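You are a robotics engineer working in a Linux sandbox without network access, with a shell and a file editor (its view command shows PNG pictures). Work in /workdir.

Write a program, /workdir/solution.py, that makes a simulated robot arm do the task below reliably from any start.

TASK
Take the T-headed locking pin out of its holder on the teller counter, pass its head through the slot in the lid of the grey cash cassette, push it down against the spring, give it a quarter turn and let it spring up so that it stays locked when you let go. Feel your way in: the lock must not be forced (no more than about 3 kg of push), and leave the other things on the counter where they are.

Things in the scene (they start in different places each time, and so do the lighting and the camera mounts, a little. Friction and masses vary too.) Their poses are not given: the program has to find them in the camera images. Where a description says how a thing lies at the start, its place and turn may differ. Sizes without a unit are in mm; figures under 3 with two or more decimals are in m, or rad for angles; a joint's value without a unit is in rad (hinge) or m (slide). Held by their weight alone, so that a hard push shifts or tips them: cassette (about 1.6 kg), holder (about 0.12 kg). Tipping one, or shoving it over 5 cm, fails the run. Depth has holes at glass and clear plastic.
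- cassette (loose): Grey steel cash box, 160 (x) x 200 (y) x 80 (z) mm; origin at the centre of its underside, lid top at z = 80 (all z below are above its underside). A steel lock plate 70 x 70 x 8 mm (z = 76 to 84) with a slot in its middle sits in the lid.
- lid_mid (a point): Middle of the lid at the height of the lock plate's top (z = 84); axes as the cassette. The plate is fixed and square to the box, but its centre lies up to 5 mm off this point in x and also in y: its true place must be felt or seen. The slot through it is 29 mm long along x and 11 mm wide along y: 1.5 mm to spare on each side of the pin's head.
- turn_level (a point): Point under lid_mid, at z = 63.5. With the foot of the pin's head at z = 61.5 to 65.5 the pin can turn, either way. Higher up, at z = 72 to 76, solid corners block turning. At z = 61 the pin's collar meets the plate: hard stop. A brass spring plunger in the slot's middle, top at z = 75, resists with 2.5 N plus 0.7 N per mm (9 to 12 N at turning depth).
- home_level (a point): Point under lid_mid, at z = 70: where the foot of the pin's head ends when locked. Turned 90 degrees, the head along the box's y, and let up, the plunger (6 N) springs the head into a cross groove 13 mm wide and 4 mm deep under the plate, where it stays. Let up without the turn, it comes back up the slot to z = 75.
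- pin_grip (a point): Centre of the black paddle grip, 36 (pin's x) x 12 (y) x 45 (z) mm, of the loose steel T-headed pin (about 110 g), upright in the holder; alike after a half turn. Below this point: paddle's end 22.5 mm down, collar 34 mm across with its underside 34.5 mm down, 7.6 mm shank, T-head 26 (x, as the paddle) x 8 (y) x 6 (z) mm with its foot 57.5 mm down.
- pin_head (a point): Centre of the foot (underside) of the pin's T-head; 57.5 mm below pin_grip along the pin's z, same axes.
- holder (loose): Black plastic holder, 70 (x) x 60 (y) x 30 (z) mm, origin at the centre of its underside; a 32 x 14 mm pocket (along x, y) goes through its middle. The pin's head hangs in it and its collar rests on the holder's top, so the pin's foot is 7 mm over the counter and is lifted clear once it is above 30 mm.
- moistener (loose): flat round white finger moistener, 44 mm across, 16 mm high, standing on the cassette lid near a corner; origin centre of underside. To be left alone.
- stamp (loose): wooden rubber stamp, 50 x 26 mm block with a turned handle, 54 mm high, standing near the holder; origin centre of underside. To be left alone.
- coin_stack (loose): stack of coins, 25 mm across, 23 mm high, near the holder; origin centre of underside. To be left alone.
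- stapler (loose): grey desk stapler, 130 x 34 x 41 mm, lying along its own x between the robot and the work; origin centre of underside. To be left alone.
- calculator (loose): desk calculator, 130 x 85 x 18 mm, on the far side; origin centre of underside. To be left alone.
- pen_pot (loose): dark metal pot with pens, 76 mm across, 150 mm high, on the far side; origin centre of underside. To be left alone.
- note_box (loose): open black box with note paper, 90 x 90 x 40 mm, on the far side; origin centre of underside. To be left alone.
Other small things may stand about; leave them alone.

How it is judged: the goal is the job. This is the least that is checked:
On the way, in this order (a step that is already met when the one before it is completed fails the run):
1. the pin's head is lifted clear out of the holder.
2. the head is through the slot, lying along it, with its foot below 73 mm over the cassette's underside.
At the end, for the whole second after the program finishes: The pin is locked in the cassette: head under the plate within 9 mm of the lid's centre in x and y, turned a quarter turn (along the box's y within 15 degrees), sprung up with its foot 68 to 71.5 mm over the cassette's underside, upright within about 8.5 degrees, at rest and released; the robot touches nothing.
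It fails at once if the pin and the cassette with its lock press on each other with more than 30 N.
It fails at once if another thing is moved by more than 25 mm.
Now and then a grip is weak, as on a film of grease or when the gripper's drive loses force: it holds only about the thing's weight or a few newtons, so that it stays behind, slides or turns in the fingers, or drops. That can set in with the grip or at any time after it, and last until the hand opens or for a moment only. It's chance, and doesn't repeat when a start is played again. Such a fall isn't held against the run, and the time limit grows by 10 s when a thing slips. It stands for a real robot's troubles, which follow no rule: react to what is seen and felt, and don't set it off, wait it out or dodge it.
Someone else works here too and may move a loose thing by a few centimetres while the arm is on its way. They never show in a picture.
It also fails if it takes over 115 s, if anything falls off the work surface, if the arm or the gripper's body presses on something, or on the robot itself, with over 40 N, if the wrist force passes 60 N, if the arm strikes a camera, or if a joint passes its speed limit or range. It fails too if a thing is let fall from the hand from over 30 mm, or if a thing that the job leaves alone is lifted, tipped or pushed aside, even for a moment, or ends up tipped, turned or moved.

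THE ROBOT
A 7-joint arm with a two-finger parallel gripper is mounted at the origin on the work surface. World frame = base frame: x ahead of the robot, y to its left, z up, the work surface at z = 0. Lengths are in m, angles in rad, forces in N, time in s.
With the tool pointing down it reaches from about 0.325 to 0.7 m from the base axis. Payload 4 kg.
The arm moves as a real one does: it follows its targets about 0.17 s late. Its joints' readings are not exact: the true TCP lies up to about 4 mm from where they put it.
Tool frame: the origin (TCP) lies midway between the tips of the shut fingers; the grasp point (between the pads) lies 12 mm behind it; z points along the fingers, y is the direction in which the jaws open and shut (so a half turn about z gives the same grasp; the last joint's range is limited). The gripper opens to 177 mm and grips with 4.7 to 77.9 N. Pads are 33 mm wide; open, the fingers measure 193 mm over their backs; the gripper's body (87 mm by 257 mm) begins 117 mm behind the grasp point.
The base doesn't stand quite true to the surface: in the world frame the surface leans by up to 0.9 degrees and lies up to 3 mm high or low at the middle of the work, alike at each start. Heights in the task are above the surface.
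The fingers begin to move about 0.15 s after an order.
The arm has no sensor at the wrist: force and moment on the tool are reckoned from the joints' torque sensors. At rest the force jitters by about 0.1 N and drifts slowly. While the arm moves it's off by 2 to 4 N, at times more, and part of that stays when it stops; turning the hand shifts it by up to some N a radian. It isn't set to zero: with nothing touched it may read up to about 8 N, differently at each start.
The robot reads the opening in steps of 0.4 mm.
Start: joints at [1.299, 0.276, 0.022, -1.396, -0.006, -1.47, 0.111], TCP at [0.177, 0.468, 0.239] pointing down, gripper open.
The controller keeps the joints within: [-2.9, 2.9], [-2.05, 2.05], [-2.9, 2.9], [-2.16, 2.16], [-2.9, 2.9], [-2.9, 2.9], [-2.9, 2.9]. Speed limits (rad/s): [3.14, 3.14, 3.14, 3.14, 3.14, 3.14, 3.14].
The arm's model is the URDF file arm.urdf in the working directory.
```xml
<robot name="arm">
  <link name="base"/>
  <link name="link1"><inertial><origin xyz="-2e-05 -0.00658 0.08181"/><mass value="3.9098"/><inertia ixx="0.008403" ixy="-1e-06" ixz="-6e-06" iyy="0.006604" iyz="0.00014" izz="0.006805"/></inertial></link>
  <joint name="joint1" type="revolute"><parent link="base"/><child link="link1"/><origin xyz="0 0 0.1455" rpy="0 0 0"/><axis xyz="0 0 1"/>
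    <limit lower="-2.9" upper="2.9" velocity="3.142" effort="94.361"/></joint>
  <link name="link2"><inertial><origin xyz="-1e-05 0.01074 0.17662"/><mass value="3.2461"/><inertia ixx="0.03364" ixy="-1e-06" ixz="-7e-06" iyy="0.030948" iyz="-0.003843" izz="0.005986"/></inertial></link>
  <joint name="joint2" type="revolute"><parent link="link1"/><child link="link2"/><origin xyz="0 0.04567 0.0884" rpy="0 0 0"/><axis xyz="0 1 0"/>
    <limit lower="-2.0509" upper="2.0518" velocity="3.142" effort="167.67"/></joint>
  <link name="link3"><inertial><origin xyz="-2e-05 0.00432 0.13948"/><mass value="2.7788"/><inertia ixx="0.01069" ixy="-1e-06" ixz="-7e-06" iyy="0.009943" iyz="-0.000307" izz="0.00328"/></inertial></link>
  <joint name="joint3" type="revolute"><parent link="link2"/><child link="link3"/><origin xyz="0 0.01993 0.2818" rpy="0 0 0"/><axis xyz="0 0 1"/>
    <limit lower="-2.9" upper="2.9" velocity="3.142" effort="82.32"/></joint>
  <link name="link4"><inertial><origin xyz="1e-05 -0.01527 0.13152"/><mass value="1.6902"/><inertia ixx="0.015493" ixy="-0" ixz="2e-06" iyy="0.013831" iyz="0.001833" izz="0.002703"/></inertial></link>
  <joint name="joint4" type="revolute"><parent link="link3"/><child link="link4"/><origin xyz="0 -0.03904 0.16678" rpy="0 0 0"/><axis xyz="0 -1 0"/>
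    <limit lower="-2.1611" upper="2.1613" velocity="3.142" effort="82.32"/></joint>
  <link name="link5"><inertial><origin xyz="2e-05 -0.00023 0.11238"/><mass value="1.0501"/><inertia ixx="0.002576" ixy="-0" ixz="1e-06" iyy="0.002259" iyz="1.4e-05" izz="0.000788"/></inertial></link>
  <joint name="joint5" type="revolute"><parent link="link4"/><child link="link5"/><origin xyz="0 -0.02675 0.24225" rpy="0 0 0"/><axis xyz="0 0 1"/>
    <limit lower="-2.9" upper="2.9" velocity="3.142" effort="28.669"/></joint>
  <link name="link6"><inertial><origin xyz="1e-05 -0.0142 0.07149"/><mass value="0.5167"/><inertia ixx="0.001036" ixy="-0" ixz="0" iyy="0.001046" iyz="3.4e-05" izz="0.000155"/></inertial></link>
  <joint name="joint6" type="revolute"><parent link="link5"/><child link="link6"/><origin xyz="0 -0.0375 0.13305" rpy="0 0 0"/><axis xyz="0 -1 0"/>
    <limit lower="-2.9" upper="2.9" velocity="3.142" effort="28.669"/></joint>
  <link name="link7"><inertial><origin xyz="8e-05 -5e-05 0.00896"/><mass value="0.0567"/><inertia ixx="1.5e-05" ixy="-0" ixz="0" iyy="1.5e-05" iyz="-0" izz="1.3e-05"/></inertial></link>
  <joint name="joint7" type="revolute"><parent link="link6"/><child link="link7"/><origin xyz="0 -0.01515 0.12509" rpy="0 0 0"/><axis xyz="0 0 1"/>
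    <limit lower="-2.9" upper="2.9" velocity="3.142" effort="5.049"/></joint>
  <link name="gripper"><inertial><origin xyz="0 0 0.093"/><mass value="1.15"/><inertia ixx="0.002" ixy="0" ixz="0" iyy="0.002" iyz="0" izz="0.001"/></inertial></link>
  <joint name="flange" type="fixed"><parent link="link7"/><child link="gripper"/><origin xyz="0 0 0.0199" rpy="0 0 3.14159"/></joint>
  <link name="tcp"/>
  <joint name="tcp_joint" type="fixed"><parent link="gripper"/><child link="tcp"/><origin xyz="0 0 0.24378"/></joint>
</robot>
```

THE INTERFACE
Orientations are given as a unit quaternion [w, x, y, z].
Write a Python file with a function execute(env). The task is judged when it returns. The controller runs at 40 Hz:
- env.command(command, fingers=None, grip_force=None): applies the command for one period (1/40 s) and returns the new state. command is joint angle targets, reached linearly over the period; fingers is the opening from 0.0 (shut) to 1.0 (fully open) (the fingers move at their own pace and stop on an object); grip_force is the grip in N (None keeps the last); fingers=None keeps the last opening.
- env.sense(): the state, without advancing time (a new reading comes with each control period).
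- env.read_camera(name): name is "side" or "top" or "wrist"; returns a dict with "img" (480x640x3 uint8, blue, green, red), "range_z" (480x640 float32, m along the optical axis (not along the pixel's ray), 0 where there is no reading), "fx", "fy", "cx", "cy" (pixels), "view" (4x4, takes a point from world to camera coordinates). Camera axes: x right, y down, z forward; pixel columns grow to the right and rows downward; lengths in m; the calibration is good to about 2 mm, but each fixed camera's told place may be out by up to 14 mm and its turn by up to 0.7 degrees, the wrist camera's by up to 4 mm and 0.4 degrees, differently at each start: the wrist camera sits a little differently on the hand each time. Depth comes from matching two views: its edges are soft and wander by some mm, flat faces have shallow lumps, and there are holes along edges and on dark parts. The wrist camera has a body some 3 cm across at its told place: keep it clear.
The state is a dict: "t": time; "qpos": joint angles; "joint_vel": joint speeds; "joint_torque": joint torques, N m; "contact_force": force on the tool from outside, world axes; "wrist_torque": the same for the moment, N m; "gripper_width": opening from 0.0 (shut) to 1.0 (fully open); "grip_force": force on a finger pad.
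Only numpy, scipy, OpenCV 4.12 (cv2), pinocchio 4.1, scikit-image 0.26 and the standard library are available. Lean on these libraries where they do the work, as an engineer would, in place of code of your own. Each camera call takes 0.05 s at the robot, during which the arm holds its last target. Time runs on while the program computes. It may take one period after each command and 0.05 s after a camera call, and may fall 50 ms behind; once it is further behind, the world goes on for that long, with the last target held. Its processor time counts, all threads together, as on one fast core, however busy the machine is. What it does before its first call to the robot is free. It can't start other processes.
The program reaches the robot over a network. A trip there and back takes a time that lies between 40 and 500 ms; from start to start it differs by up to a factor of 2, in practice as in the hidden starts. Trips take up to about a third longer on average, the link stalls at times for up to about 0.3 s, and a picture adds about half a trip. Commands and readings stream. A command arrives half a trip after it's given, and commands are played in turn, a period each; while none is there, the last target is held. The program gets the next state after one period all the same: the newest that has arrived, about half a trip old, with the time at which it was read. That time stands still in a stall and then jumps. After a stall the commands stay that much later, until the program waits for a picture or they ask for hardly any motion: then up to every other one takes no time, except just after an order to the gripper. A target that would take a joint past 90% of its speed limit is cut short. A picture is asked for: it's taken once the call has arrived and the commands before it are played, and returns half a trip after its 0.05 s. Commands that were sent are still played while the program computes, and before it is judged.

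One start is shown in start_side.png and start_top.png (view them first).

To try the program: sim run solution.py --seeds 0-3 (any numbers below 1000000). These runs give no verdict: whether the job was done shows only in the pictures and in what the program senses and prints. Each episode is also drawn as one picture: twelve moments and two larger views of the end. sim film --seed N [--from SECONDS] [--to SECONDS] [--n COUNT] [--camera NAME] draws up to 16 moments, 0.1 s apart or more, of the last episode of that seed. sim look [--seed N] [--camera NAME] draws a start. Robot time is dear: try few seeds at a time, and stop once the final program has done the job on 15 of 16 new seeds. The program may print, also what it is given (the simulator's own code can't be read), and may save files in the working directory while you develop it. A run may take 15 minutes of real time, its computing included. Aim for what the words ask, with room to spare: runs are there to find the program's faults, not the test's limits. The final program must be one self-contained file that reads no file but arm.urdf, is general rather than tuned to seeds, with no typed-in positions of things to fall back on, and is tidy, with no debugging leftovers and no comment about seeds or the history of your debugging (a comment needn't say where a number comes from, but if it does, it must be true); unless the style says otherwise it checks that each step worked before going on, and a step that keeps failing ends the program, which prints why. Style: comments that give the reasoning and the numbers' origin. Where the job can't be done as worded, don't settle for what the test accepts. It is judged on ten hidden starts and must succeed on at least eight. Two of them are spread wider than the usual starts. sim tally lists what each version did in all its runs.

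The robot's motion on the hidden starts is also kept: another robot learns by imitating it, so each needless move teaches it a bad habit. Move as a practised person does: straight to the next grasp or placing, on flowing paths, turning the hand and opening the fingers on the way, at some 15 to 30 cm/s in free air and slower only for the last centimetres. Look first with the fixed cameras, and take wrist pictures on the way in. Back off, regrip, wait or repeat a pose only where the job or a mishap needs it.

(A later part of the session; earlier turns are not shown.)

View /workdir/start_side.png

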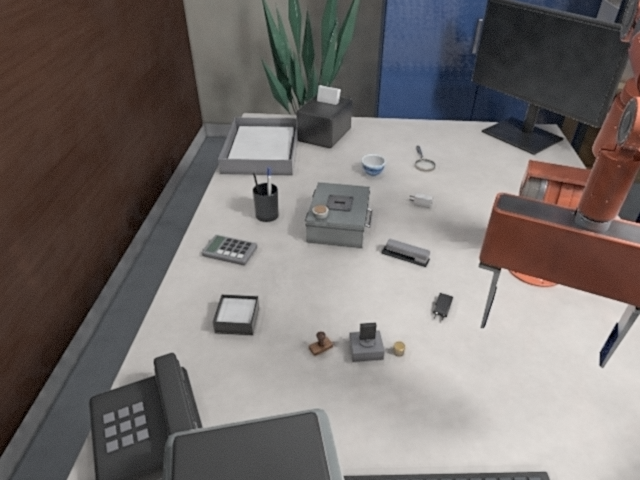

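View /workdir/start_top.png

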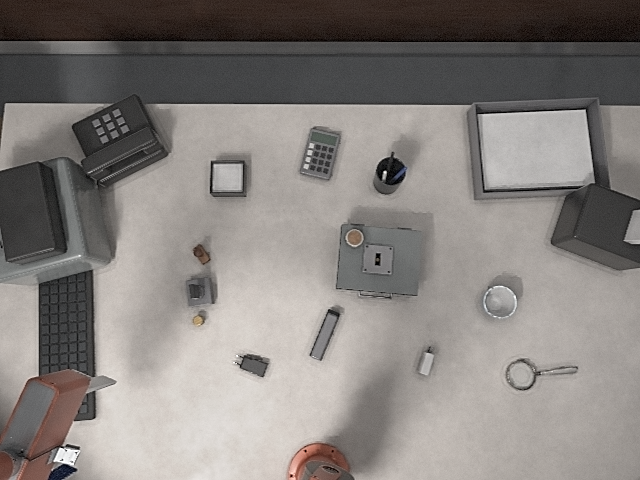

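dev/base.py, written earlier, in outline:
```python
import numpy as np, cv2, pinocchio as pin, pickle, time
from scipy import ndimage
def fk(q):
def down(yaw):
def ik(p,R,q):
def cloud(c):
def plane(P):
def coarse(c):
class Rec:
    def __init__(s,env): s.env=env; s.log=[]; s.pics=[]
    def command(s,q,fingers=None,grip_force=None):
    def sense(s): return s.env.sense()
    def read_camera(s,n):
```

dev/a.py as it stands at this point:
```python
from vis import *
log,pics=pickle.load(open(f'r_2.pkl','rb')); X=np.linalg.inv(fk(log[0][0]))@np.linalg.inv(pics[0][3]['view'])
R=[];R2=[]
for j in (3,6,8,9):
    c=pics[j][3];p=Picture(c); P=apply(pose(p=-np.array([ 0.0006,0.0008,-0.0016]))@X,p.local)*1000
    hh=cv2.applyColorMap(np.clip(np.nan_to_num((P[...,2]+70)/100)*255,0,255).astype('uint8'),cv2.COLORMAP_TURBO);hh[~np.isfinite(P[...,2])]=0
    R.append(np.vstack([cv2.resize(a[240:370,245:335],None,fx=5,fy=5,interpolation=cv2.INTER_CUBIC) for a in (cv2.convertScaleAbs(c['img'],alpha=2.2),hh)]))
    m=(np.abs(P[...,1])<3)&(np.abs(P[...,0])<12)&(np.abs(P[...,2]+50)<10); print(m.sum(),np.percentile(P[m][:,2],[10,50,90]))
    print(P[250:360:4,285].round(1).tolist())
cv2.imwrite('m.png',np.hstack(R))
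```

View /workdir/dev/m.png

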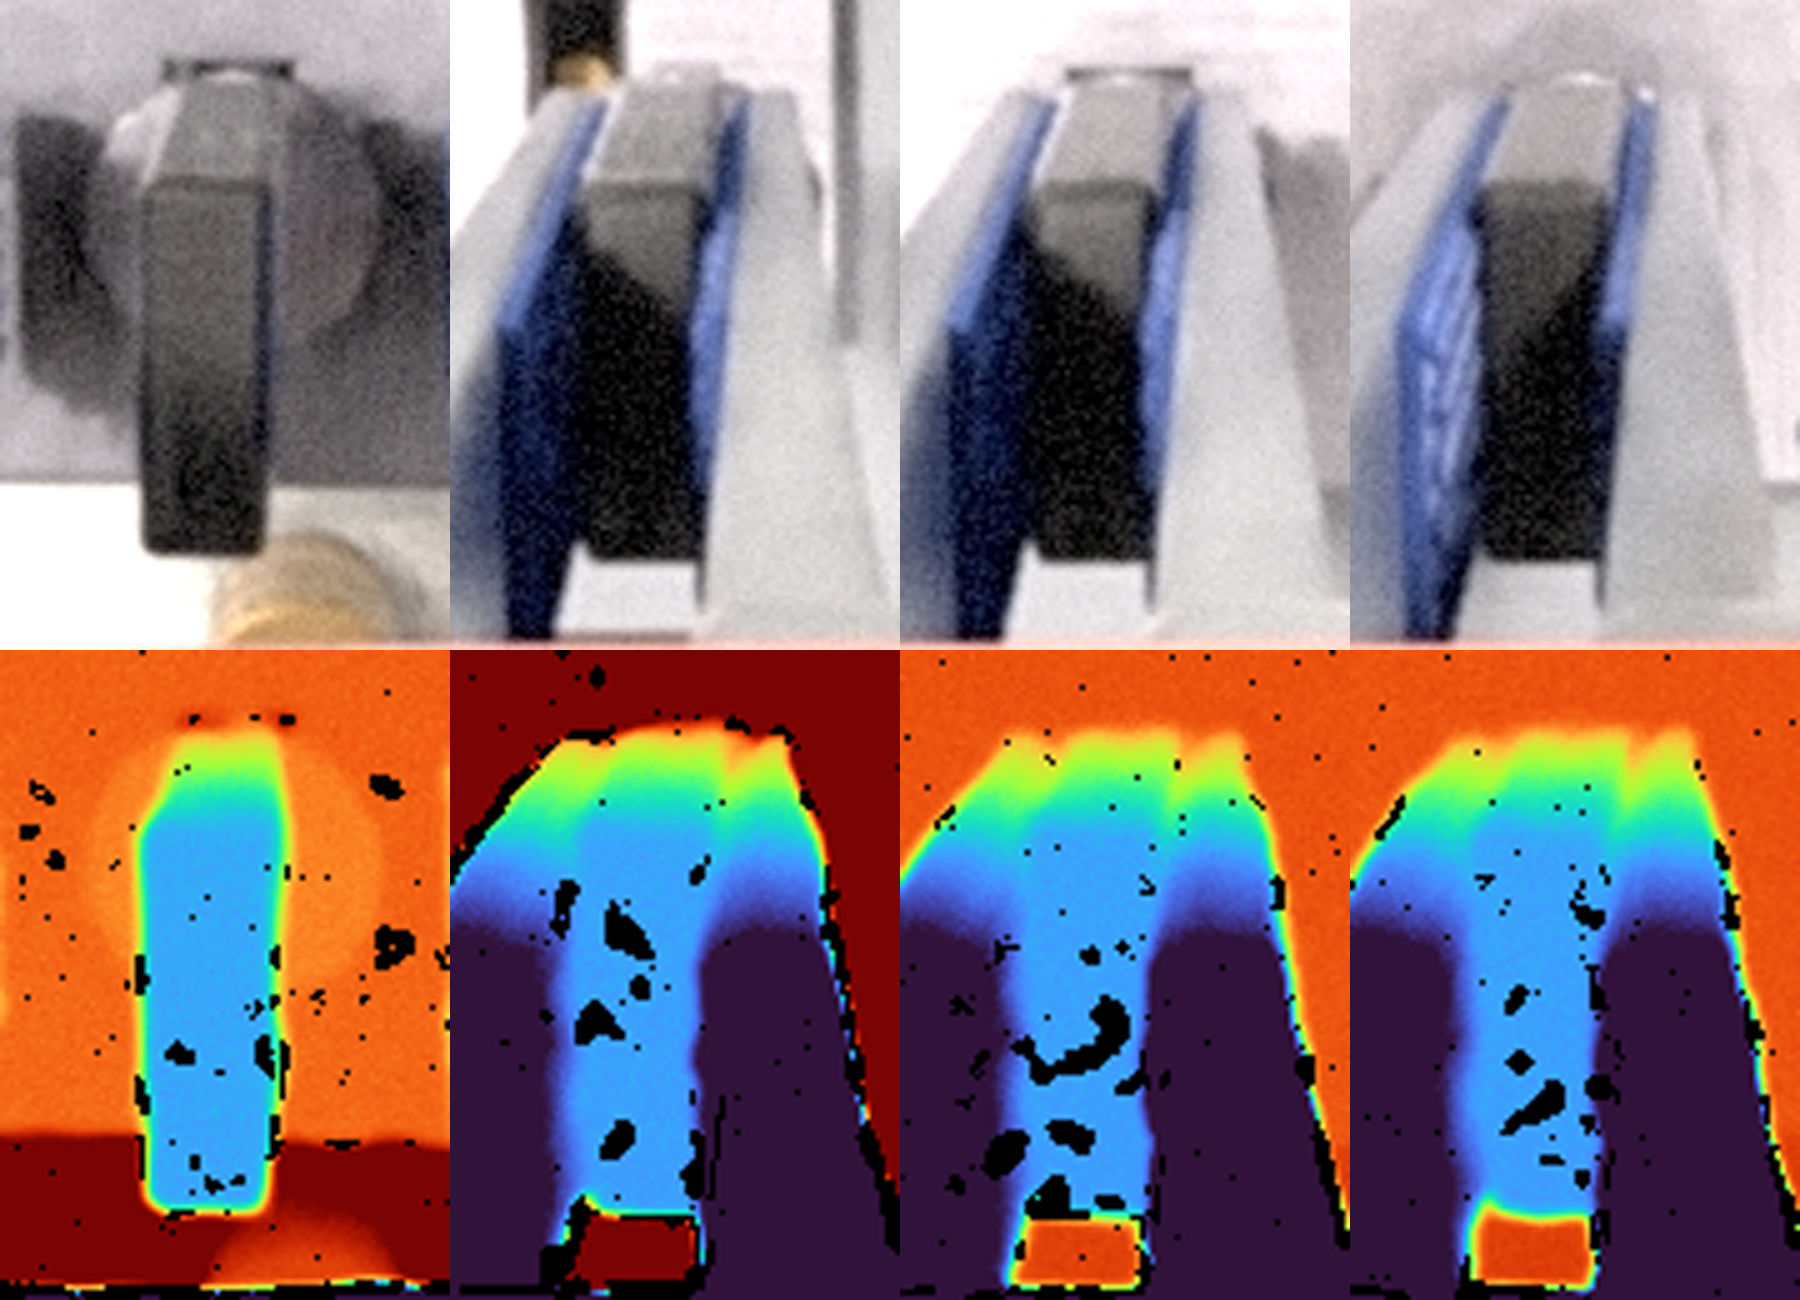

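```bash
cd /workdir/dev; cat > a.py <<'E'
from base import *
np.set_printoptions(precision=2,suppress=True,linewidth=190)
log,pics=pickle.load(open(f'r_2.pkl','rb'))
for i in [*range(430,445,4),*range(560,680,5),*range(700,880,10),*range(975,1075,4)]:
    q,f,s=log[i]; g=pin.computeGeneralizedGravity(model,data,s['qpos']); print(i,(q-log[560][0])[[1,3,5]]*1000,(s['qpos']-q)*1000,s['joint_torque']-g,s['contact_force'][2].round(1))
E
python3 a.py
```

```text
430 [-1.93  5.07 -6.99] [-0.98 -1.1  -0.09  2.55  0.02 -3.8   0.47] [ 1.44  6.78 -0.6  -3.27 -0.96  0.31 -0.14] -2.1
434 [-1.93  5.07 -6.99] [-0.48 -0.45 -0.1   1.1   0.03 -1.66  0.27] [ 1.48  6.89 -0.5  -3.33 -0.9   0.31 -0.17] -2.0
438 [-1.93  5.07 -6.99] [-0.2  -0.19 -0.1   0.44  0.03 -0.63  0.14] [ 1.65  7.21 -0.33 -3.43 -0.9   0.4  -0.17] -1.6
442 [-1.93  5.07 -6.99] [-0.03 -0.09 -0.1   0.15  0.02 -0.14  0.07] [ 1.65  7.17 -0.34 -3.42 -0.89  0.4  -0.13] -1.6
560 [0. 0. 0.] [ 0.06 -0.27 -0.1   0.68 -0.26 -0.95 -0.06] [ 1.18  7.23  1.29 -3.33 -0.45  0.45 -0.1 ] -1.6
565 [ 0.08 -0.21  0.3 ] [ 0.06 -0.25 -0.11  0.66 -0.26 -0.91 -0.06] [ 1.08  7.34  1.31 -3.33 -0.34  0.47 -0.05] -1.5
570 [ 0.17 -0.43  0.59] [ 0.07 -0.24 -0.1   0.62 -0.25 -0.86 -0.06] [ 0.94  7.41  1.31 -3.44 -0.33  0.42 -0.07] -1.4
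575 [ 0.25 -0.64  0.89] [ 0.06 -0.29 -0.1   0.68 -0.24 -0.91 -0.05] [ 0.83  7.59  1.3  -3.51 -0.28  0.44 -0.07] -1.0
580 [ 0.33 -0.85  1.18] [ 0.06 -0.39 -0.11  0.8  -0.26 -1.07 -0.07] [ 0.76  7.95  1.35 -3.69 -0.25  0.46 -0.04] -0.5
585 [ 0.41 -1.07  1.48] [ 0.06 -0.51 -0.1   0.9  -0.25 -1.27 -0.08] [ 0.71  8.34  1.46 -3.87 -0.2   0.46 -0.09] 0.1
590 [ 0.5  -1.28  1.78] [ 0.06 -0.61 -0.11  1.06 -0.26 -1.5  -0.08] [ 0.66  8.63  1.44 -3.97 -0.14  0.49 -0.09] 0.5
595 [ 0.58 -1.49  2.07] [ 0.07 -0.74 -0.11  1.08 -0.27 -1.61 -0.08] [ 0.6   9.65  1.55 -4.38 -0.06  0.43 -0.03] 1.7
600 [ 0.66 -1.7   2.37] [ 0.09 -0.72 -0.12  1.41 -0.28 -1.99 -0.08] [ 0.51  9.78  1.58 -5.06 -0.04  0.48 -0.06] 3.2
605 [ 0.75 -1.92  2.66] [ 0.09 -0.76 -0.11  1.61 -0.3  -2.28 -0.08] [ 0.47 10.19  1.62 -5.24 -0.01  0.49 -0.02] 4.6
610 [ 0.81 -2.09  2.9 ] [ 0.09 -0.96 -0.14  1.47 -0.31 -2.16 -0.09] [ 0.42 11.16  1.69 -5.69  0.04  0.7  -0.04] 6.7
615 [ 0.81 -2.09  2.9 ] [ 0.1  -0.99 -0.14  1.4  -0.31 -2.07 -0.09] [ 0.44 11.34  1.72 -5.92  0.05  0.8  -0.06] 7.4
620 [ 0.81 -2.09  2.9 ] [ 0.1  -1.02 -0.14  1.33 -0.31 -1.98 -0.08] [ 0.43 11.52  1.72 -6.04  0.11  0.8  -0.07] 7.9
625 [ 0.81 -2.09  2.9 ] [ 0.1  -1.04 -0.14  1.28 -0.32 -1.92 -0.09] [ 0.46 11.56  1.71 -6.06  0.07  0.83 -0.06] 8.3
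630 [ 0.81 -2.09  2.9 ] [ 0.11 -1.05 -0.15  1.28 -0.32 -1.91 -0.09] [ 0.46 11.6   1.71 -6.1   0.08  0.88  0.02] 8.3
635 [ 0.81 -2.09  2.9 ] [ 0.11 -1.05 -0.14  1.27 -0.33 -1.9  -0.09] [ 0.46 11.58  1.71 -6.1   0.03  0.91 -0.04] 8.3
640 [ 0.81 -2.08  2.88] [ 0.11 -1.04 -0.15  1.25 -0.32 -1.89 -0.09] [ 0.41 11.58  1.64 -6.08  0.06  0.87 -0.05] 8.4
645 [ 0.14 -0.37  0.52] [ 0.1  -0.37 -0.15 -0.45 -0.35  0.47 -0.06] [ 0.41 11.53  1.64 -6.11  0.11  0.9  -0.03] 8.3
650 [-1.6   4.18 -5.78] [ 0.09  1.36 -0.15 -5.01 -0.42  6.77  0.01] [ 0.47 11.56  1.7  -6.09  0.07  0.86  0.01] 8.4
655 [ -2.98   7.92 -10.9 ] [ 0.07  2.74 -0.14 -8.74 -0.47 11.89  0.04] [ 0.43 11.36  1.72 -5.86  0.07  0.8   0.  ] 8.3
660 [ -3.22   8.51 -11.74] [ 0.05  2.98 -0.15 -9.33 -0.48 12.73  0.03] [ 0.46  8.49  1.73 -2.91  0.08 -0.39 -0.05] 8.4
665 [ -5.44   4.92 -10.35] [-2.42  5.37 -0.13 -5.36 -0.52 10.86 -2.47] [ 0.53  4.7   1.72  0.36  0.13 -1.14  0.02] 5.6
670 [-12.02  -5.75  -6.27] [ -9.96  12.35  -0.1    6.56  -0.56   3.53 -10.05] [ 0.55  0.35  1.8   3.52  0.2  -1.12 -0.08] -2.0
675 [-19.04 -17.06  -1.97] [-18.12  19.29  -0.1   21.39  -0.73  -8.57 -18.33] [ 1.91 -6.68  1.68  2.94  0.24 -1.21 -0.01] -1.8
700 [-21.34 -24.33   2.99] [-0.02 -0.77  0.43  2.28  0.26 -3.42 -0.06] [-0.94 -8.11  0.76 -3.23  0.42  0.6   0.16] -1.4
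710 [-20.28 -27.07   6.79] [-0.75 -1.83  0.38  3.86  0.26 -5.47 -0.09] [-0.79 -6.47  0.09 -3.2   0.24  0.53  0.19] -1.4
720 [-19.21 -29.78  10.58] [-0.69 -2.91  0.43  4.67  0.33 -6.56 -0.13] [-0.01 -3.   -0.24 -3.38  0.17  0.53  0.17] -1.1
730 [-18.12 -32.48  14.37] [-0.68 -4.    0.42  4.3   0.38 -6.06 -0.01] [ 1.27  4.64 -0.64 -3.56  0.1   0.54  0.14] -0.8
740 [-17.02 -35.17  18.15] [-0.67 -4.03  0.41  4.56  0.39 -6.4  -0.06] [ 2.1   8.03 -1.13 -3.85 -0.    0.42  0.14] -0.1
750 [-15.9  -37.83  21.93] [-0.29 -2.28  0.42  4.33  0.46 -6.15 -0.09] [ 1.94  8.28 -1.81 -4.04 -0.22  0.34  0.17] 0.2
760 [-14.78 -40.49  25.71] [ 0.02 -1.97  0.42  4.53  0.5  -6.44 -0.13] [ 2.    8.28 -2.15 -4.13 -0.38  0.33  0.17] 0.2
770 [-13.64 -43.12  29.48] [ 0.08 -1.84  0.28  4.3   0.55 -6.12 -0.01] [ 1.87  8.47 -2.35 -4.15 -0.58  0.33  0.14] 0.4
780 [-12.49 -45.74  33.25] [ 0.06 -1.91 -0.03  4.36  0.58 -6.25 -0.05] [ 1.8   8.62 -2.33 -4.3  -0.81  0.33  0.16] 0.7
790 [-11.33 -48.34  37.01] [ 0.08 -1.89 -0.02  4.24  0.2  -6.12 -0.09] [ 1.38  8.5  -2.56 -4.35 -0.81  0.27  0.18] 0.5
800 [-10.15 -50.92  40.77] [ 0.09 -2.35 -0.03  4.85  0.01 -6.87 -0.13] [ 1.09 10.02 -2.7  -4.95 -0.85  0.38  0.23] 2.8
810 [ -8.96 -53.49  44.52] [ 0.1  -2.36 -0.05  4.69 -0.09 -6.52 -0.01] [ 1.04  9.86 -2.61 -5.18 -0.79  0.35  0.22] 3.6
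820 [ -7.76 -56.04  48.27] [ 0.1  -2.42 -0.05  4.87 -0.07 -6.78 -0.05] [ 0.75 10.28 -2.71 -5.38 -0.78  0.46  0.21] 4.5
830 [ -6.55 -58.57  52.02] [ 0.12 -2.32 -0.06  4.65 -0.15 -6.47 -0.09] [ 0.74 11.16 -2.52 -5.72 -0.64  0.58  0.18] 6.1
840 [ -5.33 -61.09  55.76] [ 0.11 -2.3  -0.07  4.53 -0.13 -6.33 -0.13] [ 0.58 11.69 -2.34 -5.9  -0.55  0.65  0.19] 7.2
850 [ -4.09 -63.59  59.5 ] [ 0.12 -2.42 -0.09  4.56 -0.14 -6.4   0.01] [ 0.51 12.21 -2.45 -6.22 -0.52  0.75  0.19] 8.2
860 [ -3.84 -64.09  60.24] [ 0.14 -1.73 -0.08  2.89 -0.22 -3.94 -0.  ] [ 0.59 12.58 -2.28 -6.3  -0.52  0.88  0.24] 9.0
870 [ -3.84 -64.09  60.24] [ 0.13 -0.94 -0.09  1.11 -0.33 -1.31 -0.  ] [ 0.55 12.73 -2.4  -6.27 -0.56  0.97  0.19] 9.5
975 [ -3.84 -64.09  60.24] [ 0.15 -0.88 -0.07  0.96 -0.33  0.76 13.85] [ 2.21 11.48 -1.12 -5.45 -0.07  0.52 -0.18] 7.5
979 [ -3.85 -64.08  60.22] [ 0.15 -0.89 -0.07  0.94 -0.33  0.77 11.74] [ 2.23 11.5  -1.12 -5.42 -0.11  0.53 -0.18] 7.5
983 [ -3.98 -63.82  59.84] [ 0.15 -0.75 -0.07  0.68 -0.34  1.15 11.76] [ 2.23 11.48 -1.11 -5.48 -0.07  0.53 -0.16] 7.4
987 [ -4.37 -63.04  58.67] [ 0.14 -0.36 -0.06 -0.08 -0.36  2.33 11.76] [ 2.21 11.51 -1.11 -5.43 -0.05  0.54 -0.19] 7.5
991 [ -5.03 -61.7   56.66] [ 0.14  0.31 -0.07 -1.45 -0.38  4.34 11.78] [ 2.18 11.47 -1.16 -5.41 -0.1   0.56 -0.2 ] 7.4
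995 [ -5.89 -59.94  54.04] [ 0.14  1.17 -0.07 -3.2  -0.41  6.95 11.81] [ 2.18 11.14 -1.11 -5.18 -0.1   0.42 -0.19] 7.4
999 [ -6.82 -58.02  51.2 ] [ 0.12  2.09 -0.06 -5.11 -0.47  9.8  11.85] [ 2.2  10.38 -1.14 -4.53 -0.1   0.18 -0.25] 7.5
1003 [ -7.67 -56.24  48.57] [ 0.13  2.95 -0.06 -6.89 -0.49 12.42 11.86] [ 2.21  9.13 -1.15 -3.41 -0.08 -0.33 -0.2 ] 7.3
1007 [ -8.31 -54.88  46.56] [ 0.11  3.59 -0.05 -8.22 -0.51 14.33 11.89] [ 2.25  7.06 -1.11 -1.48 -0.06 -1.04 -0.18] 7.5
1011 [ -8.69 -54.08  45.39] [ 0.12  3.96 -0.07 -9.04 -0.53 15.55 11.9 ] [ 2.3   5.62 -1.08 -0.09 -0.08 -1.01 -0.19] 7.4
1015 [ -8.81 -53.81  45.  ] [ 0.12  4.11 -0.06 -7.53 -0.52 13.64 11.92] [ 2.12  2.56 -1.22 -0.2  -0.09 -1.11 -0.23] 6.8
1019 [ -8.82 -53.8   44.98] [ 0.14  4.13 -0.06 -6.29 -0.52 11.99 11.91] [ 2.06  1.06 -1.24 -0.14 -0.1  -1.16 -0.25] 6.3
1023 [ -8.82 -53.8   44.98] [ 0.16  4.15 -0.06 -4.94 -0.52 10.25 11.74] [ 1.9  -0.06 -1.42 -0.04 -0.15 -1.13 -0.25] 6.1
1027 [ -8.82 -53.8   44.98] [ 0.16  4.15 -0.05 -4.26 -0.5   9.36 11.74] [ 1.8  -0.49 -1.45  0.04 -0.18 -1.16 -0.23] 6.0
1031 [ -8.82 -53.8   44.98] [ 0.16  4.16 -0.05 -3.99 -0.51  9.01 11.74] [ 1.82 -0.51 -1.49  0.08 -0.18 -1.16 -0.23] 6.0
1035 [ -8.82 -53.8   44.98] [ 0.16  4.16 -0.05 -3.89 -0.51  8.88 11.74] [ 1.84 -0.55 -1.49  0.04 -0.16 -1.16 -0.2 ] 6.1
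1039 [ -8.82 -53.8   44.98] [ 0.18  4.15 -0.05 -3.86 -0.51  8.85 11.74] [ 1.81 -0.52 -1.54  0.04 -0.17 -1.19 -0.23] 6.0
1043 [ -8.82 -53.8   44.98] [ 0.16  4.15 -0.05 -3.84 -0.5   8.83 11.73] [ 1.83 -0.51 -1.51  0.03 -0.17 -1.16 -0.23] 6.0
1047 [ -8.82 -53.8   44.98] [ 0.16  4.16 -0.05 -3.84 -0.5   8.83 11.73] [ 1.81 -0.55 -1.51  0.05 -0.15 -1.15 -0.21] 6.0
1051 [ -8.82 -53.8   44.98] [ 0.17  4.15 -0.05 -3.84 -0.51  8.82 11.73] [ 1.84 -0.53 -1.47  0.04 -0.12 -1.17 -0.21] 5.9
1055 [ -8.82 -53.8   44.98] [ 0.07  4.78  0.02 -4.3  -0.35  7.6  10.53] [ 1.78 -1.88 -1.49  0.46 -0.12 -1.2  -0.23] 2.1
1059 [ -8.82 -53.8   44.98] [ 0.12  4.36 -0.04 -4.1  -0.43  1.04  6.04] [ 1.81 -6.66 -1.46  2.48 -0.03 -1.07 -0.24] -0.7
1063 [ -8.82 -53.8   44.98] [ 0.07  4.16 -0.04 -3.52 -0.42  0.73  4.43] [ 1.7  -8.53 -1.51  3.23  0.03 -1.06 -0.22] -1.5
1067 [ -9.   -53.41  44.41] [ 0.1   2.65 -0.02 -2.22 -0.42  1.01  2.62] [ 1.48 -7.66 -1.59  3.11 -0.02 -0.97 -0.2 ] -1.1
1071 [-10.75 -49.62  38.87] [ 0.08  3.45 -0.03 -5.33 -0.5   6.41  1.92] [ 1.45 -7.53 -1.61  3.07  0.06 -0.97 -0.18] -1.0
```

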